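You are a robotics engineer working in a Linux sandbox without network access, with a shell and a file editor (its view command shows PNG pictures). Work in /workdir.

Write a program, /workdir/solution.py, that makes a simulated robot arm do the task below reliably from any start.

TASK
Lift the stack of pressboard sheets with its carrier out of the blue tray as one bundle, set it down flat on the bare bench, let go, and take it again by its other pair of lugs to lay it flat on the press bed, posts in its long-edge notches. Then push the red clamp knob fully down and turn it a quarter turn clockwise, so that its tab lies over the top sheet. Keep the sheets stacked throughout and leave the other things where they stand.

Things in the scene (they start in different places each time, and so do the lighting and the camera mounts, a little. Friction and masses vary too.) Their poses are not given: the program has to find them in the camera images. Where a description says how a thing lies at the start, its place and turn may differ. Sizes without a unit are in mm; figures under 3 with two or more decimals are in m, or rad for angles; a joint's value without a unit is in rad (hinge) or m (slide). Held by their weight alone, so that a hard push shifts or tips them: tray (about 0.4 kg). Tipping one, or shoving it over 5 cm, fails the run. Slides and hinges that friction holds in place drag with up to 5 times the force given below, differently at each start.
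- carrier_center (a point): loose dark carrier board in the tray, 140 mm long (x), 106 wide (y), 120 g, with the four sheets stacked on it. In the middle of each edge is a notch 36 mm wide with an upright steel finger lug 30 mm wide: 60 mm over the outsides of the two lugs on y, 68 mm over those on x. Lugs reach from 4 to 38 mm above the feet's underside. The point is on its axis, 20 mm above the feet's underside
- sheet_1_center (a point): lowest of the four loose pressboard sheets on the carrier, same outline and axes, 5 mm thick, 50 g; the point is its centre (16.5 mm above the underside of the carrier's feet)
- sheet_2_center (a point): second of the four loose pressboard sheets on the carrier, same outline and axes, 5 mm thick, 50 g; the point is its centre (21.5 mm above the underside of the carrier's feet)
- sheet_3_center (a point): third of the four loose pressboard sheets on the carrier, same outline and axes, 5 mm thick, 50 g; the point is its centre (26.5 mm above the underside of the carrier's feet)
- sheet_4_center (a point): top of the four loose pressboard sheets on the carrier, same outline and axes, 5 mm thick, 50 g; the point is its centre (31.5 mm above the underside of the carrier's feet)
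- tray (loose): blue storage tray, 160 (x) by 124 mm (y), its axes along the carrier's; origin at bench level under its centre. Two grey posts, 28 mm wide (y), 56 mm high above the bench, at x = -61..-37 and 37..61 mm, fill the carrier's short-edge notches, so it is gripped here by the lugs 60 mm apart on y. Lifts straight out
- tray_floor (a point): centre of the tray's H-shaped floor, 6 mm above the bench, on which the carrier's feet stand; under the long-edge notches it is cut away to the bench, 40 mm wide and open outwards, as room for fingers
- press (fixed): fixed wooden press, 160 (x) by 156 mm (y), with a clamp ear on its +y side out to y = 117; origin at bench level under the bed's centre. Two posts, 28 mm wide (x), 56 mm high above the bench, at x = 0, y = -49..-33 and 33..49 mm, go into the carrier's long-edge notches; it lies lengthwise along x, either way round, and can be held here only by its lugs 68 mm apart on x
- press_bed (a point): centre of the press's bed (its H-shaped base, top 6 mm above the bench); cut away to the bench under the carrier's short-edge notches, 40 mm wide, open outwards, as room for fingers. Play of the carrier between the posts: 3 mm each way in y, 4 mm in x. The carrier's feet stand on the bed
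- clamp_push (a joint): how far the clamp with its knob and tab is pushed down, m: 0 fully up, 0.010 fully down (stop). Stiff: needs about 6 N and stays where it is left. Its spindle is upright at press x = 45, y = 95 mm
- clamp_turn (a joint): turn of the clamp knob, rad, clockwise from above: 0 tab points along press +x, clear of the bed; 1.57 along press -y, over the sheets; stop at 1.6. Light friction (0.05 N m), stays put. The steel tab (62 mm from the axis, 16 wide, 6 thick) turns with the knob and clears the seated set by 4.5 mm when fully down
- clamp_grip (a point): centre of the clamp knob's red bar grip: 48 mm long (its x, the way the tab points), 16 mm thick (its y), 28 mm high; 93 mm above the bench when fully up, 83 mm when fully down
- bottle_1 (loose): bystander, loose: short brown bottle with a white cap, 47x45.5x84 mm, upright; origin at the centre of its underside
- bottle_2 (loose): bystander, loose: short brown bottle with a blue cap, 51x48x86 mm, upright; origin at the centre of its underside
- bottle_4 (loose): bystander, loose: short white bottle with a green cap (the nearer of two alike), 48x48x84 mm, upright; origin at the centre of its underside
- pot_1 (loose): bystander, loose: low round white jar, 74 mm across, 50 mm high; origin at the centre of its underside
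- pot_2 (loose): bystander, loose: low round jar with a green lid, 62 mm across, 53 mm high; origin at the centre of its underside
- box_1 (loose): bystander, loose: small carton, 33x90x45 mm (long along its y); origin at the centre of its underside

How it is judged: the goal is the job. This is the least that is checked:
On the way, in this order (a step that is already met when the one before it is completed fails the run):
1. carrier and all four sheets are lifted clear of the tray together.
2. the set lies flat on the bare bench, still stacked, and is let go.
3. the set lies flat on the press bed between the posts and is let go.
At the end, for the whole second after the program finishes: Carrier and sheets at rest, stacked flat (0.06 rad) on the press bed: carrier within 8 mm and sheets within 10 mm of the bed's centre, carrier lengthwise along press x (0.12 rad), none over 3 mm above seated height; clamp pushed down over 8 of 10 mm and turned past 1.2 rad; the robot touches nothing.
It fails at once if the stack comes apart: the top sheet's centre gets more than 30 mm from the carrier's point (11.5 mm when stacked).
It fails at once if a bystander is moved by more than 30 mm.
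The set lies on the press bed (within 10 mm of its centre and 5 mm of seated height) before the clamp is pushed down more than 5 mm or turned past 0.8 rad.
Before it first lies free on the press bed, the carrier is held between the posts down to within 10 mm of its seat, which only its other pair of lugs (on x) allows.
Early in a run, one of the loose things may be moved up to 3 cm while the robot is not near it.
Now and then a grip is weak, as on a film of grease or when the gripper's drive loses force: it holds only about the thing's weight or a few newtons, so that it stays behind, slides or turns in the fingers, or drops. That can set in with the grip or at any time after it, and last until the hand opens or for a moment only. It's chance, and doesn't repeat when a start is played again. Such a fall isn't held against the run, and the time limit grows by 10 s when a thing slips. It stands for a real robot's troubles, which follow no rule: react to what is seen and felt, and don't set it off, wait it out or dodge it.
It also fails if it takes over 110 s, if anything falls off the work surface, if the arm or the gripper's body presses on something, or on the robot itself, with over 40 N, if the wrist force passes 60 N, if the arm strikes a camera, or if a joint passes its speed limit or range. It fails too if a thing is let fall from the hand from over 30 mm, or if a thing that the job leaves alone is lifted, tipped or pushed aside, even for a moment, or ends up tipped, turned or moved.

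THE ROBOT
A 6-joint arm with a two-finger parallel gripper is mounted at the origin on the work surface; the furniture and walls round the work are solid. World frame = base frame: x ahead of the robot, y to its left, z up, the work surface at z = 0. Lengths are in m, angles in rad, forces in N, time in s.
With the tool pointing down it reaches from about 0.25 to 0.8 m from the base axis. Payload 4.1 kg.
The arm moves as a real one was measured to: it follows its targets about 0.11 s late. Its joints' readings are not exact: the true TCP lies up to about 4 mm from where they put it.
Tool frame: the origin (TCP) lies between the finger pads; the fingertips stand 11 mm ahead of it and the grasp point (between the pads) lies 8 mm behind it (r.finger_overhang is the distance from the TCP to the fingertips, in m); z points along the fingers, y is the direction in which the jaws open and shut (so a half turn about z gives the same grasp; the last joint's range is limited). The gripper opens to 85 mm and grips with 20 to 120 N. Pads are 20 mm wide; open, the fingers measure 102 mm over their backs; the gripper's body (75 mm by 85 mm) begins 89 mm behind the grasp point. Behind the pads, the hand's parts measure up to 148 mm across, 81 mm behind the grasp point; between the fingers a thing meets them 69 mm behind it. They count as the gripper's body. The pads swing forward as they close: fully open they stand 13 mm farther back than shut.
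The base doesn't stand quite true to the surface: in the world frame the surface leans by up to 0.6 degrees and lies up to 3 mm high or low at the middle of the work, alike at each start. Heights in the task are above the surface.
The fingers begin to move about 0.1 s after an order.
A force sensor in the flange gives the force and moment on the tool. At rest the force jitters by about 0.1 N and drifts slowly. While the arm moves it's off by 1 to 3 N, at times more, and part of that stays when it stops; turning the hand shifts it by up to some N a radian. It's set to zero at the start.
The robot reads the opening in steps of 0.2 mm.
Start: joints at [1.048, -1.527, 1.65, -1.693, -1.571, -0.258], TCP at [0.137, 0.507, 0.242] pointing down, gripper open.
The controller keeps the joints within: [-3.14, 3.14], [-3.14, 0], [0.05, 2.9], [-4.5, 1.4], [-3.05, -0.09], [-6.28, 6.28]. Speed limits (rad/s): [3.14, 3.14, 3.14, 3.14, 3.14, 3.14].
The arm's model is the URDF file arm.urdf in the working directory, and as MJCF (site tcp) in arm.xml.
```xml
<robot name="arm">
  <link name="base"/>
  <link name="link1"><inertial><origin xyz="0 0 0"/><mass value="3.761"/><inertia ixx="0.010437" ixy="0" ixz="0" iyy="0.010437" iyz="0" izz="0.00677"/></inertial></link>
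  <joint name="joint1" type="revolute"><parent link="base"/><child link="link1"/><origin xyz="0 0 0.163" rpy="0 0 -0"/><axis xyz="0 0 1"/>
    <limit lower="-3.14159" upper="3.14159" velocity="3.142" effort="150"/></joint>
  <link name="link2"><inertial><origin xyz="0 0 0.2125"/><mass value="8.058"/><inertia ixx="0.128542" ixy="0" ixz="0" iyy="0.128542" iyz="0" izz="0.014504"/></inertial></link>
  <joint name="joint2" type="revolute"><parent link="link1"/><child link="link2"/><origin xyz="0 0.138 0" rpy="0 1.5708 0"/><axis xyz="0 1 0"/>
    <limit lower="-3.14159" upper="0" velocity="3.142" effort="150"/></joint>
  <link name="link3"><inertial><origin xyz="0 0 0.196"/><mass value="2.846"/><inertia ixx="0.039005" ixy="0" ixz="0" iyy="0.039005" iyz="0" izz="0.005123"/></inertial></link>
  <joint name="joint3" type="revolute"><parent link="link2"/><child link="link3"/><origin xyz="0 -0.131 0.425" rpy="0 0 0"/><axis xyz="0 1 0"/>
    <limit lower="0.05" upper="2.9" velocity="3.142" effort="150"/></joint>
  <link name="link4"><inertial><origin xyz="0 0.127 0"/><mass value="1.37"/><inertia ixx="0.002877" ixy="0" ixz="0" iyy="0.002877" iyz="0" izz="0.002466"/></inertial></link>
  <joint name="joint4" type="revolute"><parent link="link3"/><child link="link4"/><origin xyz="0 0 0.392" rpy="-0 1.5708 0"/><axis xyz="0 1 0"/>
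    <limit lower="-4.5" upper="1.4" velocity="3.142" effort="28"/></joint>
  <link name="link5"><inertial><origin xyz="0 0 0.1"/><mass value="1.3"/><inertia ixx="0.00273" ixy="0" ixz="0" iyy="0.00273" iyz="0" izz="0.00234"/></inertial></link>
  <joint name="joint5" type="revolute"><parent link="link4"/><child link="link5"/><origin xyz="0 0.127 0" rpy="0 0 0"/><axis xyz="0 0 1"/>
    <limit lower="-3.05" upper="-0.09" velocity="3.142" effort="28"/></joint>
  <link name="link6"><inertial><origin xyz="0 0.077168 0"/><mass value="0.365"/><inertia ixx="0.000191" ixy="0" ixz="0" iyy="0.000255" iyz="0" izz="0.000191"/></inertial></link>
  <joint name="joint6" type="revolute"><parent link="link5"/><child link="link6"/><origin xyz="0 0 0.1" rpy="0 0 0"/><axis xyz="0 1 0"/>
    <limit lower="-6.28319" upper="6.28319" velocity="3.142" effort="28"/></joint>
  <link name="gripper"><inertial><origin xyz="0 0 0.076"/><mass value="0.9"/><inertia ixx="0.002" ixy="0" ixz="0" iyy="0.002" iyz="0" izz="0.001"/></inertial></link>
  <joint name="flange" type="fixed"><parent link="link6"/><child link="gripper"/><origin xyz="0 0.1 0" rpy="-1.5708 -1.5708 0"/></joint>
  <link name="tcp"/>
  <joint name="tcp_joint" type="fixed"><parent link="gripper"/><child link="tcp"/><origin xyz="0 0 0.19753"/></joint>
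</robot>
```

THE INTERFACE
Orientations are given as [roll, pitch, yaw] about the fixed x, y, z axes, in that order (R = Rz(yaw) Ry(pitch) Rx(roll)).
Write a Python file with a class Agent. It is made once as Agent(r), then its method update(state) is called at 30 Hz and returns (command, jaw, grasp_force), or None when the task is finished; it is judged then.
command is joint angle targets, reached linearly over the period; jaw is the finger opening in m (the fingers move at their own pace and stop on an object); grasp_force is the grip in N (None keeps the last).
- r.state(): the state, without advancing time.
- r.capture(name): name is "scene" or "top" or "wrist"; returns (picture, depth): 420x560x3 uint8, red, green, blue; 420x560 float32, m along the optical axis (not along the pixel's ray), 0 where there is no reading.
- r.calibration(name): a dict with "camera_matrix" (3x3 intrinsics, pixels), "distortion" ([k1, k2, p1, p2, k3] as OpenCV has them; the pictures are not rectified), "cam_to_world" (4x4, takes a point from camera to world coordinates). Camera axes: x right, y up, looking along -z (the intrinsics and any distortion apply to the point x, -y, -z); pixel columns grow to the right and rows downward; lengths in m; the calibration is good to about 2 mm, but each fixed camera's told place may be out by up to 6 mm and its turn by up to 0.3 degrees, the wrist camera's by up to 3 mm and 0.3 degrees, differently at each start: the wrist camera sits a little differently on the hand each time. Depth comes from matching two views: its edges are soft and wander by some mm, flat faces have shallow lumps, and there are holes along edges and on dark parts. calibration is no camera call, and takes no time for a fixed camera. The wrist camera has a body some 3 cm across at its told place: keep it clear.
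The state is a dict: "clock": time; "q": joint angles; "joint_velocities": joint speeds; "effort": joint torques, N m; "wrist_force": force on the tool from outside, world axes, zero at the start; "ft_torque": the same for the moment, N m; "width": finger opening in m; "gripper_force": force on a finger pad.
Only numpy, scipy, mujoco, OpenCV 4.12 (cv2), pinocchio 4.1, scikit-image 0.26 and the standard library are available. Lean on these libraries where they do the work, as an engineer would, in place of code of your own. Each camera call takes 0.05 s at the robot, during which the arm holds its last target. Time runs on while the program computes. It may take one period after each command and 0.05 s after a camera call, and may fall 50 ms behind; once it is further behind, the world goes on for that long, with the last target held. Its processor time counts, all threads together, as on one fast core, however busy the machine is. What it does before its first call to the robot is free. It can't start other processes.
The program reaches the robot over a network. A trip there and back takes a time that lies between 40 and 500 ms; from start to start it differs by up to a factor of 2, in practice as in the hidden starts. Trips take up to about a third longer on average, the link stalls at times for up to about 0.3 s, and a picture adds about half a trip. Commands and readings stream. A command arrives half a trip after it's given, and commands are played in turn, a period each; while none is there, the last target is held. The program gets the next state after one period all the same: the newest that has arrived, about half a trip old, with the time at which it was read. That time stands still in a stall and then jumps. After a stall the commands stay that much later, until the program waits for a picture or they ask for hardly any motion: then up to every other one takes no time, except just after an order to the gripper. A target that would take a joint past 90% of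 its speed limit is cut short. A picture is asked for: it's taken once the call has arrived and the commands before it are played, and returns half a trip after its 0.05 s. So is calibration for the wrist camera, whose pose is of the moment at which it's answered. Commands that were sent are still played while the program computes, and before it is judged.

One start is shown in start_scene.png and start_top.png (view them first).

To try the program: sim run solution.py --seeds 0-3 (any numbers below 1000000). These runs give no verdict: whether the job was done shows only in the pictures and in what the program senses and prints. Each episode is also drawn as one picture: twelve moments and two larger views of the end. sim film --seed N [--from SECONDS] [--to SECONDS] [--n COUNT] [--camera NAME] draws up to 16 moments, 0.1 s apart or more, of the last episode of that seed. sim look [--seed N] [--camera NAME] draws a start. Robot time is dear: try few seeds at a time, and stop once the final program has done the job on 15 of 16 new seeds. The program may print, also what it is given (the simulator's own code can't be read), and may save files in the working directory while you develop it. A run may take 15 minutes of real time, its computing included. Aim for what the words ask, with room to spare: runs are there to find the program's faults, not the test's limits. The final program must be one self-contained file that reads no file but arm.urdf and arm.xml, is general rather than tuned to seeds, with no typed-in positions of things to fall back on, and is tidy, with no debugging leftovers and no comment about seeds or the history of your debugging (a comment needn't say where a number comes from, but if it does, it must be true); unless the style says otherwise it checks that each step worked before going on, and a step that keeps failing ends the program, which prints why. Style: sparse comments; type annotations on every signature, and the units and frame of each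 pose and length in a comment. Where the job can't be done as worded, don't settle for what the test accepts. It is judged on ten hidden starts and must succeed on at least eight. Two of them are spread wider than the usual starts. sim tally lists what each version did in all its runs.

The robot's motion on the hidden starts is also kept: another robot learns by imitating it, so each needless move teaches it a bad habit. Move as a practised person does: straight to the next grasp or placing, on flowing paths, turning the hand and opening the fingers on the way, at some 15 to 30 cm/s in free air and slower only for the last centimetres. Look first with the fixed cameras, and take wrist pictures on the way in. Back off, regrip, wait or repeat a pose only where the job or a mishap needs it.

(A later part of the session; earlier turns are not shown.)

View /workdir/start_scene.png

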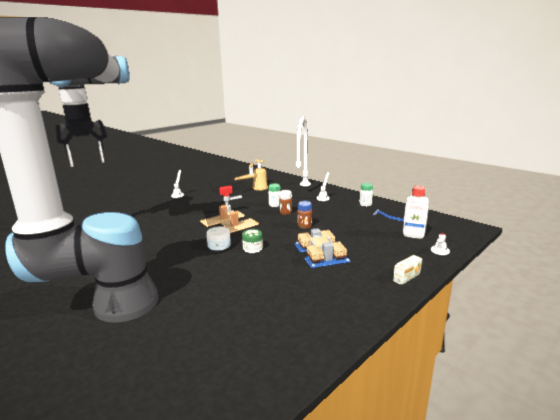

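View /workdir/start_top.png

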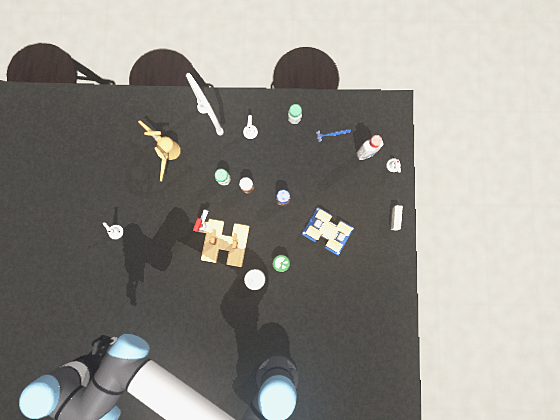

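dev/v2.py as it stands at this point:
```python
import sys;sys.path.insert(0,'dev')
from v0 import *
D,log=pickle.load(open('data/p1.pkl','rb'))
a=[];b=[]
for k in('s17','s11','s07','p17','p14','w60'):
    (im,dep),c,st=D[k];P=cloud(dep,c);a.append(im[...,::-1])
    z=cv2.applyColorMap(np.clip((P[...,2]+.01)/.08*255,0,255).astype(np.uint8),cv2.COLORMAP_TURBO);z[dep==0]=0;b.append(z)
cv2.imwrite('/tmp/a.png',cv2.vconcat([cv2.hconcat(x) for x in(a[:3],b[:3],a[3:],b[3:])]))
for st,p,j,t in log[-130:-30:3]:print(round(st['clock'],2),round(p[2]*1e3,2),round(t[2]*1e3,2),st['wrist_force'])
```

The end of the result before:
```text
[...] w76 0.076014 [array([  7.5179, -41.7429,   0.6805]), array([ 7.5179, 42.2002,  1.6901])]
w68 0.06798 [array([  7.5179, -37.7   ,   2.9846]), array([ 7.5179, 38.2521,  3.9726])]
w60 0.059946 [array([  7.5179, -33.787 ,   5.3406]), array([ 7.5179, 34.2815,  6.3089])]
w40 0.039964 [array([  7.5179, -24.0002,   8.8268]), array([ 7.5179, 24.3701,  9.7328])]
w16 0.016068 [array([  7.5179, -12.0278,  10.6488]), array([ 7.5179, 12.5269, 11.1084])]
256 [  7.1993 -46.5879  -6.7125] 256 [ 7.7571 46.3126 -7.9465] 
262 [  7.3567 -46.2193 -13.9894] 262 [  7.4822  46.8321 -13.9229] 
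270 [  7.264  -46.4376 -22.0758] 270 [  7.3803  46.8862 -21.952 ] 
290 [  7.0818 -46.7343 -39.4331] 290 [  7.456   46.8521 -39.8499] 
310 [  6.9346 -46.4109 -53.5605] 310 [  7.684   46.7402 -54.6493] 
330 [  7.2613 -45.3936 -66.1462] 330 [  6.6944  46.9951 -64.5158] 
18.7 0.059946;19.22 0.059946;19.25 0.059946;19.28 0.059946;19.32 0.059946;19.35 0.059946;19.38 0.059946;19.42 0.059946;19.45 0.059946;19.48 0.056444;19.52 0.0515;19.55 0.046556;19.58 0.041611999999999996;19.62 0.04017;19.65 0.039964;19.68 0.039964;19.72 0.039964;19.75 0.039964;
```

```bash
cd /workdir; cat > solution.py <<'E'
"""Move a stack of sheets from its tray, by way of the bench, into a press, and clamp it.

Lengths are in m, angles in rad, forces in N, time in s. A pose is a 4x4 matrix, in the world
(robot base) frame unless a comment says otherwise. The frames, all with z up:
  stack: origin at the centre of the carrier's underside, x along its length
  press: origin at bench level under the centre of the bed, clamp on the +y side
  hand:  origin at the TCP, x as the tool's, jaws along y
"""
from __future__ import annotations

from collections.abc import Callable, Generator
from dataclasses import dataclass
from typing import Any

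import cv2
import mujoco
import numpy as np
from scipy.ndimage import convolve1d
from scipy.optimize import least_squares
from scipy.spatial.transform import Rotation

Array = np.ndarray
Steps = Generator[None, None, Any]  # yields once per control period

DT = 1 / 30
ATTEMPTS = 4
TOOL_IN_HAND = np.diag([1.0, -1.0, -1.0, 1.0])

# Stack frame, m.
STACK_HALF = (0.070, 0.053)
SHEET_TOP, SHEETS_THICK, LUG_TOP = 0.034, 0.020, 0.038
STACK_QUARTER = [(0.030, 0), (0.030, 0.018), (0.070, 0.018), (0.070, 0.053),
                 (0.018, 0.053), (0.018, 0.026), (0, 0.026)]
# Press frame, m; the tray's floor and posts have the same heights.
BED_TOP, POST_TOP = 0.006, 0.056
BED_QUARTER = [(0.028, 0), (0.028, 0.020), (0.080, 0.020), (0.080, 0.078), (0, 0.078)]
SPINDLE = (0.045, 0.095)
KNOB_TOP, KNOB_THICK, CLAMP_STROKE = 0.107, 0.016, 0.010
CLAMP_SHUT = 1.56  # rad, clockwise from press +x

# Hand frame, m: centres of the open fingers' bright side faces, at the tips.
TIP_MARKS = np.array([[0.0090, 0.0466, 0.002], [0.0090, -0.0466, 0.002]])
FINGERS_HALF = (0.015, 0.055)
JAW_OPEN, JAW_KNOB = 0.085, 0.045  # m
CARRY_GRIP, PUSH_GRIP, TURN_GRIP = 20.0, 60.0, 20.0  # N

TRAVEL, RISE, APPROACH, FINE, CREEP = 0.27, 0.16, 0.11, 0.04, 0.002  # m/s
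TURN_RATE = 1.5  # rad/s
HEADROOM = 0.030  # m over whatever is passed; a load can slide this far in the fingers
SLACK = 0.035  # m round a loose thing, which may have been moved since it was seen


class Failure(Exception):
    """The job cannot go on."""


@dataclass(frozen=True)
class Lugs:
    span: float  # m, over their outsides
    yaw: float  # rad, of the hand in the stack frame
    height: float  # m, of the TCP in the stack frame

    def grasp(self, stack: Array) -> Array:
        return stack @ pose(z=self.height, yaw=self.yaw)


Y_LUGS = Lugs(0.060, 0.0, 0.013)
X_LUGS = Lugs(0.068, np.pi / 2, 0.011)


# ---------------------------------------------------------------- geometry

def pose(x: float = 0.0, y: float = 0.0, z: float = 0.0, yaw: float = 0.0) -> Array:
    return to_pose(np.array([x, y, z, 0.0, 0.0, yaw]))


def to_pose(coords: Array) -> Array:
    """Coordinates are x, y, z (m), tilts about x and y, and yaw about the tilted z (rad)."""
    out = np.eye(4)
    out[:3, :3] = Rotation.from_euler("XYZ", coords[3:]).as_matrix()
    out[:3, 3] = coords[:3]
    return out


def to_coords(frame: Array, near_yaw: float = 0.0) -> Array:
    coords = np.r_[frame[:3, 3], Rotation.from_matrix(frame[:3, :3]).as_euler("XYZ")]
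    coords[5] = near_yaw + wrap(coords[5] - near_yaw)
    return coords


def wrap(angle: float, period: float = 2 * np.pi) -> float:
    return (angle + period / 2) % period - period / 2


def yaw_of(frame: Array) -> float:
    return float(to_coords(frame)[5])


def tilt_of(frame: Array) -> float:
    return float(np.arccos(min(frame[2, 2], 1.0)))


def apply(frame: Array, points: Array) -> Array:
    return points @ frame[:3, :3].T + frame[:3, 3]


def relative(frame: Array, other: Array) -> Array:
    """The pose `other` as seen from `frame`."""
    return np.linalg.solve(frame, other)


def facing(frame: Array, yaw: float) -> Array:
    """`frame` or its half turn, whichever heads nearer to the world angle `yaw`."""
    return frame if abs(wrap(yaw_of(frame) - yaw)) <= np.pi / 2 else frame @ pose(yaw=np.pi)


def dropped_onto(plane: Array, frame: Array) -> Array:
    """`frame` laid flat in the xy plane of the pose `plane`."""
    x, y, _, _, _, yaw = to_coords(relative(plane, frame))
    return plane @ pose(x, y, 0.0, yaw)


def mirrored(quarter: list[tuple[float, float]]) -> Array:
    """Anticlockwise outline (m) of a shape symmetric in x and y, from its first quadrant."""
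    q = np.array(quarter)[1:-1]
    q = np.vstack([q, q[::-1] * (-1, 1)])
    return np.vstack([q, -q])


def grid(half_x: float, half_y: float, cell: float) -> Array:
    """Points (m) in the plane z = 0, centred on the origin; rows run along y."""
    nx, ny = round(half_x / cell), round(half_y / cell)
    x, y = np.meshgrid(np.arange(-nx, nx + 1) * cell, np.arange(-ny, ny + 1) * cell)
    return np.dstack([x, y, np.zeros_like(x)])


def footprint(outline: Array, yaw: float, cell: float, reach: float) -> Array:
    """Mask of the turned outline, laid out as grid(reach, reach, cell)."""
    n = round(reach / cell)
    corners = outline @ pose(yaw=yaw)[:2, :2].T / cell + n
    mask = np.zeros((4 * (2 * n + 1),) * 2, np.uint8)
    cv2.fillPoly(mask, [np.round(4 * corners + 1.5).astype(np.int32)], 255)
    return (cv2.resize(mask, (2 * n + 1,) * 2, interpolation=cv2.INTER_AREA) > 127).astype(np.uint8)


def fit_plane(points: Array, tolerance: float) -> Array | None:
    """Pose of the largest roughly level plane among world points, or None if there is none."""
    if len(points) < 100:
        return None
    points = points[::max(1, len(points) // 2500)]
    triples = points[np.random.default_rng(0).integers(len(points), size=(80, 3))]
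    normals = np.cross(triples[:, 1] - triples[:, 0], triples[:, 2] - triples[:, 0])
    normals /= np.linalg.norm(normals, axis=1, keepdims=True) + 1e-12
    near = np.abs(points @ normals.T - np.sum(normals * triples[:, 0], axis=1)) < tolerance
    near[:, np.abs(normals[:, 2]) < 0.75] = False
    inliers = near[:, near.sum(axis=0).argmax()]
    if inliers.sum() < 100:
        return None
    for _ in range(3):
        centre = points[inliers].mean(axis=0)
        normal = np.linalg.eigh(np.cov(points[inliers].T))[1][:, 0]
        inliers = np.abs((points - centre) @ normal) < tolerance
    nx, ny, nz = normal * np.sign(normal[2])
    return to_pose(np.r_[centre, np.arctan2(-ny, nz), np.arcsin(nx), 0.0])


STACK_OUTLINE, BED_OUTLINE = mirrored(STACK_QUARTER), mirrored(BED_QUARTER)


class Arm:
    def __init__(self) -> None:
        self.model = mujoco.MjModel.from_xml_path("arm.xml")
        self.data = mujoco.MjData(self.model)

    def hand(self, q: Array) -> Array:
        self.data.qpos[:] = q
        mujoco.mj_kinematics(self.model, self.data)
        tool = np.eye(4)
        tool[:3, :3] = self.data.site_xmat[0].reshape(3, 3)
        tool[:3, 3] = self.data.site_xpos[0]
        return tool @ TOOL_IN_HAND

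    def joints(self, target: Array, q: Array) -> Array:
        """Joint angles close to `q` that put the hand at the pose `target`."""
        jacobian = np.zeros((6, 6))
        for _ in range(3):
            hand = self.hand(q)
            mujoco.mj_comPos(self.model, self.data)
            mujoco.mj_jacSite(self.model, self.data, jacobian[:3], jacobian[3:], 0)
            turn = Rotation.from_matrix(target[:3, :3] @ hand[:3, :3].T).as_rotvec()
            q = q + np.linalg.solve(jacobian, np.r_[target[:3, 3] - hand[:3, 3], turn])
        low, high = self.model.jnt_range.T
        if np.any(q < low + 0.02) or np.any(q > high - 0.02):
            raise Failure("the next pose is out of the arm's reach")
        return q


# ---------------------------------------------------------------- vision

class Camera:
    """Lens model. Camera frame: x right, y up, looking along -z."""

    def __init__(self, calibration: dict[str, Array]) -> None:
        self.matrix, self.distortion = calibration["camera_matrix"], calibration["distortion"]
        v, u = np.mgrid[0:420:2, 0:560:2]
        self.half_rays = self.rays(np.dstack([u, v]))

    def rays(self, pixels: Array) -> Array:
        """Camera-frame points at a depth of 1 m."""
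        xy = cv2.undistortPoints(pixels.reshape(-1, 1, 2).astype(float), self.matrix, self.distortion)
        return np.c_[xy[:, 0] * (1, -1), -np.ones(len(xy))].reshape(*pixels.shape[:-1], 3)

    def pixels(self, points: Array) -> Array:
        """Column and row of camera-frame points (m)."""
        x, y = -points[..., 0] / points[..., 2], points[..., 1] / points[..., 2]
        k1, k2, p1, p2, k3 = self.distortion
        r2 = x * x + y * y
        radial = 1 + r2 * (k1 + r2 * (k2 + r2 * k3))
        bent = np.stack([x * radial + 2 * p1 * x * y + p2 * (r2 + 2 * x * x),
                         y * radial + 2 * p2 * x * y + p1 * (r2 + 2 * y * y)], axis=-1)
        return (bent * np.diag(self.matrix)[:2] + self.matrix[:2, 2]).astype(np.float32)


class View:
    """A colour and depth picture, taken from the camera pose `place`."""

    def __init__(self, camera: Camera, place: Array, colour: Array, depth: Array) -> None:
        self.camera, self.place, self.colour = camera, place, colour
        self.depth = np.where(depth > 0, depth, cv2.medianBlur(depth, 3))
        half = self.depth[::2, ::2]
        self.points = apply(place, camera.half_rays[half > 0] * half[half > 0, None])  # world, m
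        self.colours = colour[::2, ::2][half > 0]

    def sample(self, plane: Array, points: Array) -> tuple[Array, Array]:
        """Colour, and height over the plane (m, NaN if unseen), along the rays to a 2-D array of
        points that are given in the frame `plane` with z = 0."""
        local = apply(relative(self.place, plane), points)
        pixels = self.camera.pixels(local)
        colour = cv2.remap(self.colour, pixels, None, cv2.INTER_LINEAR).astype(np.float32)
        depth = cv2.remap(self.depth, pixels, None, cv2.INTER_NEAREST)
        height = relative(plane, self.place)[2, 3] * (1 + depth / local[..., 2])
        return colour, np.where(depth > 0, height, np.nan)

    def bench(self, tolerance: float = 0.0015) -> Array:
        """Pose of the bench's surface."""
        low = np.abs(self.points[:, 2]) < 0.025
        dark = self.colours.max(axis=1) < 170
        plane = fit_plane(self.points[low & dark], tolerance)
        if plane is None:
            raise Failure("the bench is not in view")
        return plane


def is_red(colour: Array) -> Array:
    red, green, blue = np.moveaxis(colour.astype(float), -1, 0)
    return (red > green + 50) & (np.abs(green - blue) < 0.3 * (red - green) + 10)


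def corrected_mount(camera: Camera, mount: Array, colour: Array) -> Array:
    """The wrist camera's pose in the hand frame, shifted so that the open fingertips are where
    they are seen. The told pose `mount` is kept if they cannot be made out."""
    zoom, seen = 4, []
    for u, v in np.round(camera.pixels(apply(np.linalg.inv(mount), TIP_MARKS))).astype(int):
        patch = colour[v - 20:v + 30, u - 40:u + 40].min(axis=2).astype(np.float32)
        patch = cv2.resize(patch, None, fx=zoom, fy=zoom)
        bright = patch > (np.percentile(patch, 98) + np.median(patch)) / 2
        count, labels, stats, _ = cv2.connectedComponentsWithStats(bright.astype(np.uint8))
        if count < 2:
            return mount
        face = labels == 1 + stats[1:, cv2.CC_STAT_AREA].argmax()
        widths = face.sum(axis=1)
        tip = np.argmax(widths > np.median(widths[widths > 0]) / 2)
        rows = np.arange(tip + 3 * zoom, tip + 15 * zoom)
        if rows[-1] >= len(widths) or not widths[rows].all():
            return mount
        middle = np.polyfit(rows, face[rows] @ np.arange(face.shape[1]) / widths[rows], 1)
        seen.append((u - 40.5 + (np.polyval(middle, tip - 0.5) + 0.5) / zoom, v - 20.5 + tip / zoom))

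    def misfit(shift: Array) -> Array:
        rays = camera.rays(np.array(seen)) @ mount[:3, :3].T
        offsets = TIP_MARKS - mount[:3, 3] - shift
        return (rays[:, :2] * offsets[:, 2:] / rays[:, 2:] - offsets[:, :2]).ravel() * 1000

    shift = least_squares(misfit, np.zeros(3)).x
    return pose(*shift) @ mount if np.abs(shift).max() < 0.006 else mount


def match_outline(evidence: Array, cell: float, outline: Array, yaws: Array) -> tuple[Array, float]:
    """Best place for an outline in a grid of +1 (face), -1 (background) and 0 (unseen): its pose
    in the grid's frame, and its score, which is 1 if all of it is seen and fits."""
    reach = np.linalg.norm(outline, axis=1).max() + 0.012
    rim = cv2.getStructuringElement(cv2.MORPH_ELLIPSE, (2 * round(0.012 / cell) + 1,) * 2)
    best = (-np.inf, 0.0, 0.0, 0.0)
    for yaw in yaws:
        inside = footprint(outline, yaw, cell, reach)
        template = 2 * inside.astype(np.float32) - cv2.dilate(inside, rim)
        scores = cv2.matchTemplate(evidence.astype(np.float32), template, cv2.TM_CCORR)
        _, score, _, corner = cv2.minMaxLoc(scores / np.abs(template).sum())
        x, y = (corner - (np.array(scores.shape[::-1]) - 1) / 2) * cell
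        best = max(best, (score, x, y, yaw))
    return pose(best[1], best[2], 0.0, best[3]), best[0]


def fit_edges(view: View, face: Array, outline: Array, thickness: float) -> Array | None:
    """Refine the pose `face` of a plate's top face in its own plane, from the plate's edges."""
    spots, normals = [], []
    for a, b in zip(outline, np.roll(outline, -1, axis=0)):
        length = np.linalg.norm(b - a)
        along = (b - a) / length
        for s in np.arange(0.004, length - 0.003, 0.002):
            spots.append([*(a + s * along), 0.0])
            normals.append([along[1], -along[0], 0.0])
    spots, normals = np.array(spots), np.array(normals)
    step = 0.00025
    offsets = np.arange(-18, 19) * step
    between = offsets[1:] - step / 2
    for _ in range(2):
        colour, height = view.sample(face, spots[:, None] + offsets[:, None] * normals[:, None])
        red = colour[..., 0]
        eye = relative(face, view.place)[:3, 3]
        side = np.maximum(np.sum((eye - spots) * normals, axis=1), 0) * thickness / eye[2]
        usable = ((np.abs(height[:, :4]) < 0.003).sum(axis=1) >= 3) & (side < 0.002)
        usable &= ~(height > 0.0032).any(axis=1) & ~(height[:, -3:] > -0.002).any(axis=1)

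        # The ratio finds the edge in sun or shade; the difference places it without bias.
        ratio = (red[:, :-8] + 10) / (red[:, 8:] + 10)
        window = np.abs(between - offsets[4 + ratio.argmax(axis=1), None]) < 0.0013
        fall = np.maximum(-np.diff(red, axis=1), 0) * window + 1e-6
        edge = fall @ between / fall.sum(axis=1) - side / 2
        usable &= ratio.max(axis=1) > 1.5

        n, p = normals[usable], spots[usable]
        if min(np.abs(n[:, 0]).sum(), np.abs(n[:, 1]).sum()) < 6:
            return None
        rows = np.c_[n[:, :2], p[:, 0] * n[:, 1] - p[:, 1] * n[:, 0]]
        weights = np.ones(len(rows))
        for _ in range(8):
            move = np.linalg.lstsq(rows * weights[:, None], edge[usable] * weights, rcond=None)[0]
            weights = 1 / np.hypot(1, (rows @ move - edge[usable]) / 0.0005)
        face = face @ pose(move[0], move[1], 0.0, move[2])
    return face


def find_plate(view: View, guess: Array, outline: Array, thickness: float,
               radius: float, spread: float) -> Array | None:
    """Pose of a plate's top face that lies in the plane of `guess`, within `radius` (m) and
    `spread` (rad) of it."""
    reach = np.linalg.norm(outline, axis=1).max() + 0.015
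    face = guess
    for cell, far, yaws in ((0.004, radius, np.arange(-spread, spread + 0.01, 0.08)),
                            (0.002, 0.006, np.linspace(-0.05, 0.05, 5))):
        _, height = view.sample(face, grid(reach + far, reach + far, cell))
        evidence = 1.0 * (np.abs(height) < 0.003) - (height < -0.003)
        offset, score = match_outline(evidence, cell, outline, yaws)
        face = face @ offset
    seen = footprint(outline, yaw_of(offset), cell, reach + far) > 0
    wrong = np.mean(evidence[seen] < 0)
    if score < 0.12 or wrong > 0.15:
        return None
    return fit_edges(view, face, outline, thickness)


def find_stack(view: View, guess: Array, radius: float, spread: float,
               heights: tuple[float, float]) -> Array | None:
    """The stack's pose; its top sheet is sought between `heights` (m) in the frame `guess`."""
    local = apply(np.linalg.inv(guess), view.points)
    near = np.hypot(local[:, 0], local[:, 1]) < 0.07 + radius
    near &= (local[:, 2] > heights[0]) & (local[:, 2] < heights[1])
    near &= (view.colours[:, 0] > 70) & (view.colours[:, 0] >= view.colours[:, 2])
    plane = fit_plane(view.points[near], 0.0012)
    if plane is None:
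        return None
    top = find_plate(view, dropped_onto(plane, guess), STACK_OUTLINE, SHEETS_THICK, radius, spread)
    return None if top is None else top @ pose(z=-SHEET_TOP)


def find_press(view: View, guess: Array) -> Array | None:
    bed = dropped_onto(view.bench(), guess) @ pose(z=BED_TOP)
    bed = find_plate(view, bed, BED_OUTLINE, BED_TOP, 0.024, 0.08)
    return None if bed is None else bed @ pose(z=-BED_TOP)


def read_clamp(view: View, press: Array) -> tuple[float, float]:
    """How far the knob is pushed down (m) and turned clockwise (rad)."""
    red = apply(np.linalg.inv(press), view.points[is_red(view.colours)])
    red = red[(np.linalg.norm(red[:, :2] - SPINDLE, axis=1) < 0.03) & (red[:, 2] > 0.08)]
    if len(red) < 100:
        raise Failure("the clamp's knob is not in view")
    top = red[red[:, 2] > np.percentile(red[:, 2], 90) - 0.0025]
    x, y = np.linalg.eigh(np.cov(top[:, :2].T))[1][:, 1]
    turned = wrap(-np.arctan2(y, x) - np.pi / 4, np.pi) + np.pi / 4
    return KNOB_TOP - float(np.median(top[:, 2])), turned


class Survey:
    """What the overhead camera shows of the work area, good to about a centimetre."""

    CELL = 0.004
    CENTRE, HALF = (0.50, 0.0), (0.42, 0.72)  # world, m: the part of the bench in reach

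    def __init__(self, view: View, hand: Array) -> None:
        self.view = view
        self.bench = dropped_onto(view.bench(0.007), pose(*self.CENTRE))
        self.cells = grid(*self.HALF, self.CELL)
        colour, height = view.sample(self.bench, self.cells)
        level = np.abs(height) < 0.012
        self.dark = 1.3 * np.median(colour[level].max(axis=1)) + 20
        bare = (level | np.isnan(height)) & (colour.max(axis=2) < self.dark) & colour.any(axis=2)
        self.bare = cv2.medianBlur(bare.astype(np.uint8), 3)

        world = view.points
        heights = apply(np.linalg.inv(self.bench), world)[:, 2]
        along = np.clip(world[:, :2] @ hand[:2, 3] / np.sum(hand[:2, 3] ** 2), 0, 1)
        under_arm = np.linalg.norm(world[:, :2] - np.outer(along, hand[:2, 3]), axis=1) < 0.25
        robot = (under_arm & (heights > 0.12)) | (np.linalg.norm(world[:, :2], axis=1) < 0.24)
        self.standing = world[(heights > 0.02) & ~robot]  # world, m

    def search(self, z: float, outline: Array, low: float, high: float) -> Array | None:
        """Pose, `z` (m) over the bench, of a pale plate seen between `low` and `high` (m) over it."""
        face = self.bench @ pose(z=z)
        for half, cell, yaws in ((self.HALF, 0.006, np.arange(0, np.pi, 0.13)),
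                                 ((0.14, 0.14), 0.003, np.linspace(-0.1, 0.1, 9))):
            colour, height = self.view.sample(face, grid(*half, cell))
            pale = (colour[..., 0] > self.dark) & (colour[..., 0] > colour[..., 2] - 15)
            evidence = np.where(pale & (height + z > low) & (height + z < high), 1.0, -1.0)
            offset, score = match_outline(evidence, cell, outline, yaws)
            face = face @ offset
        return face if score > 0.45 else None

    def stack(self) -> Array:
        top = self.search(BED_TOP + SHEET_TOP, STACK_OUTLINE, 0.022, 0.075)
        if top is None:
            raise Failure("the stack is not to be seen from above")
        return top @ pose(z=-SHEET_TOP)

    def press(self) -> Array:
        bed = self.search(BED_TOP, BED_OUTLINE, -0.012, 0.022)
        if bed is None:
            raise Failure("the press is not to be seen from above")
        ways = [bed @ pose(z=-BED_TOP, yaw=yaw) for yaw in (0.0, np.pi)]
        reds = [is_red(self.view.sample(way @ pose(*SPINDLE, KNOB_TOP), grid(0.03, 0.03, 0.003))[0]).sum()
                for way in ways]
        if not max(reds):
            raise Failure("the clamp's knob is not to be seen from above")
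        return ways[int(np.argmax(reds))]

    def free_spot(self, source: Array, press: Array) -> Array:
        """Stack pose on bare bench, with room round it, that least lengthens the way to the press."""
        room = cv2.distanceTransform(np.pad(self.bare, 1), cv2.DIST_L2, 5)[1:-1, 1:-1] * self.CELL
        xy = apply(self.bench, self.cells)[..., :2]
        first, second = (np.linalg.norm(xy - end[:2, 3], axis=2) for end in (source, press))
        radius = np.linalg.norm(xy, axis=2)
        way = np.where((radius > 0.31) & (radius < 0.70), first + 1.1 * second, np.inf)
        box = np.array([(1, 1), (-1, 1), (-1, -1), (1, -1)]) * STACK_HALF
        turn = wrap(yaw_of(press) - yaw_of(source), np.pi)
        best, spot = np.inf, None
        for extra in (0.0, -0.4, 0.4, -0.8, 0.8):
            yaw = yaw_of(source) + turn / 2 + extra
            gap = cv2.erode(room, footprint(box, yaw, self.CELL, 0.09))
            cost = way + 0.08 * abs(extra) + 20 * np.maximum(SLACK + 0.01 - gap, 0)
            cost[gap < 0.02] = np.inf
            at = np.unravel_index(cost.argmin(), cost.shape)
            if cost[at] < best:
                best, spot = cost[at], self.bench @ pose(*self.cells[at], yaw)
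        if spot is None:
            raise Failure("there is no room on the bench to set the stack down")
        return spot

    def obstacles(self, press: Array) -> Array:
        """Rows of x, y, z (world, m) and the margin (m) to keep round each point."""
        local = apply(np.linalg.inv(press), self.standing)
        on_press = (np.abs(local[:, 0] - 0.015) < 0.10) & (np.abs(local[:, 1] - 0.02) < 0.10)
        on_press &= (np.abs(local[:, 0]) < 0.08) & (np.abs(local[:, 1]) < 0.07) | (
            np.abs(local[:, 1] - SPINDLE[1]) < 0.025) & (local[:, 0] > 0.01)
        others = self.standing[~on_press]
        return np.vstack([np.c_[others, np.full(len(others), SLACK)],
                          block(press @ pose(z=POST_TOP), 0.014, 0.049),
                          block(press @ pose(*SPINDLE, KNOB_TOP), 0.024, 0.010),
                          block(press @ pose(SPINDLE[0] + 0.031, SPINDLE[1], 0.061), 0.031, 0.008)])


# ---------------------------------------------------------------- paths

def block(top: Array, half_x: float, half_y: float) -> Array:
    """Obstacle rows for a rectangle (half sizes in m) at the pose `top`."""
    points = apply(top, grid(half_x, half_y, 0.005).reshape(-1, 3))
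    return np.c_[points, np.full(len(points), 0.015)]


def route(start: Array, end: Array, obstacles: Array, half: tuple[float, float],
          hang: float) -> list[tuple[Array, float]]:
    """Legs (hand coordinates, m/s) that are straight in plan and arch over the obstacles, for a
    rectangle with half sizes `half` (hand frame, m) that hangs `hang` (m) under the TCP."""
    line = np.linspace(start, end, 25)
    for at in line:
        local = (obstacles[:, :2] - at[:2]) @ pose(yaw=at[5])[:2, :2]
        gap = np.linalg.norm(np.maximum(np.abs(local) - half, 0), axis=1) - obstacles[:, 3]
        at[2] = max(at[2], np.max(obstacles[:, 2] - 2 * np.maximum(gap, 0)) + HEADROOM + hang)
    legs, i = [(line[0], RISE)], 0
    while i < len(line) - 1:
        slopes = (line[i + 1:, 2] - line[i, 2]) / np.arange(1, len(line) - i)
        i += 1 + int(slopes.argmax())
        legs.append((line[i], TRAVEL))
    return legs + [(end, RISE)]


def trajectory(start: Array, legs: list[tuple[Array, float]], blend: int) -> Array:
    """Hand coordinates for each period, with start, corners and end rounded over `blend` periods."""
    knots = np.array([start] + [coords for coords, _ in legs])
    steps = np.diff(knots, axis=0)
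    spans = np.maximum(np.linalg.norm(steps[:, :3], axis=1) / [speed for _, speed in legs],
                       np.linalg.norm(steps[:, 3:], axis=1) / TURN_RATE)
    times = np.r_[0, np.cumsum(spans + 1e-6)]
    ticks = np.arange(1 - blend // 2, times[-1] / DT + blend // 2) * DT
    path = np.column_stack([np.interp(ticks, times, column) for column in knots.T])
    kernel = np.hanning(blend + 1)
    path = convolve1d(path, kernel / kernel.sum(), axis=0, mode="nearest")
    return np.vstack([path, knots[-1]])


# ---------------------------------------------------------------- the job

class Agent:
    def __init__(self, r: Any) -> None:
        cv2.setNumThreads(1)
        self.arm = Arm()
        self.r = r
        self.state = r.state()
        self.q = self.state["q"]
        self.target = to_coords(self.arm.hand(self.q))  # commanded hand coordinates
        self.jaw, self.force = JAW_OPEN, CARRY_GRIP
        self.span = 0.0  # m, of what the fingers should be holding
        self.last_held = np.eye(4)  # hand pose at which they last were
        self.rest_force = np.zeros(3)  # world, N: wrist reading before a contact

        told = r.calibration("wrist")
        self.wrist = Camera(told)
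        mount = relative(self.arm.hand(self.q), told["cam_to_world"])
        self.mount = corrected_mount(self.wrist, mount, r.capture("wrist")[0])  # hand frame
        self.press = np.eye(4)
        self.obstacles = np.empty((0, 4))
        self.steps = self.job()

    def update(self, state: dict[str, Any]) -> tuple[Array, float, float] | None:
        self.state = state
        try:
            next(self.steps)
            self.q = self.arm.joints(to_pose(self.target), self.q)
        except StopIteration:
            return None
        except Failure as failure:
            print(f"Stopped: {failure}.")
            return None
        return self.q, self.jaw, self.force

    # Sensing

    def overhead(self) -> Survey:
        told = self.r.calibration("top")
        view = View(Camera(told), told["cam_to_world"], *self.r.capture("top"))
        return Survey(view, to_pose(self.target))

    def look(self) -> Steps:
        """Returns a wrist view and the hand's pose at the time."""
        yield
        pictures = self.r.capture("wrist")
        self.state = self.r.state()
        hand = self.arm.hand(self.state["q"])
        return View(self.wrist, hand @ self.mount, *pictures), hand

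    def holding(self) -> bool:
        held = abs(self.state["width"] - self.span) < 0.005
        if held:
            self.last_held = self.arm.hand(self.state["q"])
        return held

    def lost(self) -> bool:
        return not self.holding()

    def load(self) -> Array:
        """Force on the hand from a contact (world, N)."""
        return self.state["wrist_force"] - self.rest_force

    def bumped(self) -> bool:
        return self.load()[2] > 6.0

    def lost_or_landed(self) -> bool:
        return self.lost() or self.bumped()

    # Moving

    def coords(self, hand: Array) -> Array:
        return to_coords(hand, self.target[5])

    def follow(self, legs: list[tuple[Array, float]], until: Callable[[], bool] | None = None,
               blend: int = 14) -> Steps:
        """Returns whether `until` ended the move early."""
        path = trajectory(self.target, legs, blend)
        for i, coords in enumerate(path):
            if until and until():
                if not self.bumped():
                    for at in i - 1 + np.cumsum(np.linspace(0.9, 0.1, 7)):
                        self.target = np.array([np.interp(at, np.arange(len(path)), c) for c in path.T])
                        yield
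                return True
            self.target = coords
            yield
        return False

    def travel(self, hand: Array, extra: Array) -> Steps:
        """Go to the pose `hand` with empty fingers, also clearing the obstacle rows `extra`."""
        obstacles = np.vstack([self.obstacles, extra])
        yield from self.follow(route(self.target, self.coords(hand), obstacles, FINGERS_HALF, 0.0))

    def ease_off(self) -> Steps:
        """Take up the overshoot into a contact, by going back to where the arm has stopped."""
        stopped = self.target.copy()
        stopped[2] = self.arm.hand(self.state["q"])[2, 3]
        yield from self.follow([(stopped, FINE)], blend=2)

    def grip(self, span: float, force: float) -> Steps:
        """Close on something `span` (m) wide; returns whether it is firmly held."""
        self.span, self.jaw, self.force = span, max(span - 0.02, 0.0), force
        for _ in range(45):
            yield
            if self.holding() and self.state["gripper_force"] > 0.6 * force:
                return True
        return False

    def release(self, jaw: float) -> Steps:
        self.jaw = jaw
        for _ in range(60):
            yield
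            if self.state["width"] > self.span + 0.006:
                return
        raise Failure("the fingers do not open")

    def turned_nearest(self, hand: Array) -> Array:
        """`hand` or its half turn: the shorter turn, or if they are alike the one that unwinds
        the last joint."""
        return facing(hand, self.target[5] + 0.06 * self.q[5])

    # Steps of the job

    def locate(self, guess: Array, lugs: Lugs, height: float, spread: float) -> Steps:
        """Look down from `height` (m) over the stack pose `guess`; returns the stack's pose (or
        None) and the bench's."""
        over = self.turned_nearest(pose(*guess[:3, 3], yaw_of(guess)) @ pose(z=height, yaw=lugs.yaw))
        yield from self.travel(over, block(guess @ pose(z=LUG_TOP - 0.005), *STACK_HALF))
        view, _ = yield from self.look()
        bench = dropped_onto(view.bench(), guess)
        return find_stack(view, bench, 0.6 * height, spread, (0.022, 0.125)), bench

    def take(self, stack: Array, lugs: Lugs) -> Steps:
        """Come down from above and grip the lugs; returns whether they are held."""
        grasp = self.turned_nearest(lugs.grasp(stack))
        over, near = (self.coords(grasp @ pose(z=z)) for z in (0.048, 0.010))
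        legs = [(over, RISE), (near, APPROACH), (self.coords(grasp), FINE)]
        if abs(over[5] - self.target[5]) > 0.3 or np.linalg.norm(over[:2] - self.target[:2]) > 0.04:
            legs.insert(0, (np.r_[over[:2], self.target[2], over[3:]], TRAVEL))
        self.rest_force = self.state["wrist_force"]
        if (yield from self.follow(legs, self.bumped, blend=10)):
            print("The fingers met something on the way down.")
            return False
        if not (yield from self.grip(lugs.span, CARRY_GRIP)):
            print("The grip on the lugs did not hold.")
            yield from self.release(JAW_OPEN)
            return False
        return True

    def lay(self, stack: Array, lugs: Lugs, goal: Array, in_press: bool) -> Steps:
        """Carry the held stack to the stack pose `goal` and let go of it there; returns whether
        that worked, and where the stack should now be."""
        in_hand = relative(to_pose(self.target), stack)
        goal = facing(goal, yaw_of(stack))
        hover = (POST_TOP - BED_TOP if in_press else 0.010) + HEADROOM
        over = self.coords(goal @ pose(z=hover) @ np.linalg.inv(in_hand))
        half = STACK_HALF if lugs is Y_LUGS else STACK_HALF[::-1]
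        obstacles = np.vstack([self.obstacles, block(stack @ pose(z=0.010), *STACK_HALF)])
        self.rest_force = self.state["wrist_force"]
        held = None
        if not (yield from self.follow(route(self.target, over, obstacles, half, lugs.height), self.lost)):
            view, hand = yield from self.look()
            held = find_stack(view, hand @ in_hand, 0.016, 0.0, (-0.03, 0.09))
        if self.lost():
            print("The stack slipped out of the fingers.")
            self.jaw = JAW_OPEN
            return False, self.last_held @ in_hand
        if held is None:
            raise Failure("the stack is in the fingers but cannot be made out")

        if in_press:
            press = find_press(view, self.press)
            if press is None:
                raise Failure("the press cannot be made out from above it")
            self.press = press
            goal = facing(press @ pose(z=BED_TOP), yaw_of(held))
        else:
            goal = dropped_onto(view.bench(), goal)
        grasp = relative(held, hand)
        gap = relative(goal, held)[2, 3]
        legs = [(self.coords(goal @ pose(z=z) @ grasp), speed) for z, speed in (
            (max(gap - 0.012, hover - HEADROOM + 0.010), FINE), (0.012, APPROACH), (0.0012, FINE),
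            (-0.003, CREEP))]
        self.rest_force = self.state["wrist_force"]
        landed = yield from self.follow(legs, self.lost_or_landed, blend=10)
        landed = landed and self.holding()
        if landed:
            yield from self.ease_off()
        yield from self.release(JAW_OPEN)
        return landed, goal

    def transfer(self, guess: Array, spot: Array) -> Steps:
        """From the tray to the bench, and from there by the other lugs into the press."""
        tray, lugs, height, spread = guess, Y_LUGS, 0.105, 0.32
        for _ in range(2 + ATTEMPTS):
            stack, bench = yield from self.locate(guess, lugs, height, spread)
            if stack is None:
                guess, height, spread = self.overhead().stack(), 0.17, np.pi / 2
                continue
            lying = relative(bench, stack)
            out_of_tray = np.linalg.norm(stack[:2, 3] - tray[:2, 3]) > 0.10
            if out_of_tray and abs(lying[2, 3]) < 0.002 and tilt_of(lying) < 0.025:
                lugs = X_LUGS
            guess, height, spread = stack, 0.105, 0.32
            if not (yield from self.take(stack, lugs)):
                continue
            in_press = lugs is X_LUGS
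            goal = self.press @ pose(z=BED_TOP) if in_press else spot
            done, guess = yield from self.lay(stack, lugs, goal, in_press)
            if done and in_press:
                return
            if done:
                lugs, height = X_LUGS, 0.075
            else:
                guess, height, spread = dropped_onto(bench, guess), 0.17, np.pi / 2
        raise Failure("the stack could not be brought into the press")

    def work_knob(self, pushed: float, turned: float) -> Steps:
        """Grip the knob, now `pushed` down (m) and `turned` (rad), push it home and turn it."""
        knob = self.press @ pose(*SPINDLE, KNOB_TOP - pushed, -turned)
        grasp = facing(knob, self.target[5]) @ pose(z=-0.012)
        legs = [(self.coords(grasp @ pose(z=0.026)), APPROACH), (self.coords(grasp @ pose(z=0.006)), APPROACH),
                (self.coords(grasp), FINE)]
        self.rest_force = self.state["wrist_force"]
        if (yield from self.follow(legs, self.bumped, blend=10)):
            return
        self.rest_force = self.state["wrist_force"]
        if (yield from self.grip(KNOB_THICK, PUSH_GRIP)):
            left = CLAMP_STROKE - pushed
            legs = [(self.coords(grasp @ pose(z=-max(left - 0.001, 0))), 0.015),
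                    (self.coords(grasp @ pose(z=-left - 0.003)), 0.001)]
            drag = []

            def at_stop() -> bool:
                travelled = -relative(grasp, self.arm.hand(self.state["q"]))[2, 3]
                if travelled < left - 0.0015:
                    drag.append(self.load()[2])
                return self.load()[2] > min(max(drag, default=30.0) + 6.0, 40.0)

            if (yield from self.follow(legs, at_stop, blend=6)):
                yield from self.ease_off()
                self.force = TURN_GRIP
                shut = self.target - np.r_[np.zeros(5), CLAMP_SHUT - turned]
                yield from self.follow([(shut, FINE)])
        yield from self.release(JAW_KNOB)

    def clamp(self) -> Steps:
        over = self.turned_nearest(self.press @ pose(*SPINDLE, KNOB_TOP + 0.036))
        yield from self.follow([(self.target, RISE)], blend=2)
        yield from self.travel(over, np.empty((0, 4)))
        for attempt in range(ATTEMPTS + 1):
            view, _ = yield from self.look()
            press = find_press(view, self.press)
            if press is not None:
                self.press = press
            pushed, turned = read_clamp(view, self.press)
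            if pushed > CLAMP_STROKE - 0.0012 and turned > CLAMP_SHUT - 0.12:
                return
            if attempt == ATTEMPTS:
                break
            self.jaw = JAW_KNOB
            yield from self.work_knob(float(np.clip(pushed, 0, CLAMP_STROKE)), turned)
            yield from self.follow([(self.target + (0, 0, 0.050, 0, 0, 0), RISE)])
        raise Failure("the clamp could not be shut")

    def job(self) -> Steps:
        survey = self.overhead()
        stack, self.press = survey.stack(), survey.press()
        self.obstacles = np.vstack([survey.obstacles(self.press),
                                    block(stack @ pose(z=POST_TOP - BED_TOP), 0.080, 0.062)])
        yield from self.transfer(stack, survey.free_spot(stack, self.press))
        yield from self.clamp()
        print("Done: the stack is seated in the press and clamped.")
E
cat > dev/off.py <<'E'
import sys,time;sys.path.insert(0,'.')
from solution import *
import pickle,glob
np.set_printoptions(precision=4,suppress=True)
cv2.setNumThreads(1)
arm=Arm()
for f in sorted(glob.glob('data/p0*'))[::-1]:
    d=pickle.load(open(f,'rb'));hand=arm.hand(d['st']['q'])
    t=time.process_time();c=d['top'][1];s=Survey(View(Camera(c),c['cam_to_world'],*d['top'][0]),hand);t1=time.process_time()
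    st,pr=s.stack(),s.press();t2=time.process_time();sp=s.free_spot(st,pr);ob=s.obstacles(pr)
    print(to_coords(st),to_coords(pr),to_coords(sp),len(ob),t1-t,t2-t1,time.process_time()-t2)
    c=d['wrist'][1];cam=Camera(c);m0=relative(hand,c['cam_to_world']);m=corrected_mount(cam,m0,d['wrist'][0][0]);print((m-m0)[:3,3])
D,log=pickle.load(open('data/p1.pkl','rb'))
for k in('s17','s11','s07','p17','p14'):
    pics,_,S=D[k];t=time.process_time();v=View(cam,arm.hand(S['q'])@m,*pics)
    if k[0]=='s':r=find_stack(v,dropped_onto(v.bench(),st),.06,.32,(.022,.125))
    else:r=find_press(v,pr);print(read_clamp(v,r))
    print(k,to_coords(r),time.process_time()-t)
E
python3 dev/off.py
```

```text
[ 0.4418 -0.1824 -0.0006  0.012   0.0016  0.625 ] [ 0.4881  0.201  -0.0021  0.012   0.0016 -0.0716] [ 0.292   0.12   -0.0027  0.012   0.0016  0.2767] 1401 0.0941095970000001 0.13617271799999986 0.05624984200000016
[ 0.0008 -0.0026 -0.0003]
[0.4748 0.3751 0.0142 0.009  0.0013 2.755 ] [ 0.4876 -0.2251  0.0028  0.009   0.0013  0.155 ] [0.38   0.2239 0.007  0.009  0.0013 3.0258] 1400 0.08112720299999987 0.1338098350000001 0.05734771499999991
[ 0.0013  0.0002 -0.0006]
s17 [ 0.4721  0.3807  0.0113  0.0175 -0.0033  2.7459] 0.08859807799999997
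s11 [ 0.4722  0.3801  0.0111  0.0181 -0.0031  2.7458] 0.0950770099999998
s07 [ 0.4722  0.3798  0.011   0.0179 -0.0038  2.7457] 0.08962258399999978
(0.0007725641542018075, np.float64(0.02255762367694869))
p17 [ 0.4859 -0.2261  0.0003  0.0137 -0.0025  0.1638] 0.08589073000000003
(0.0008917289619242985, np.float64(0.007521033468292693))
p14 [ 0.4866 -0.228   0.0001  0.0074  0.0012  0.1635] 0.07992847399999992
```

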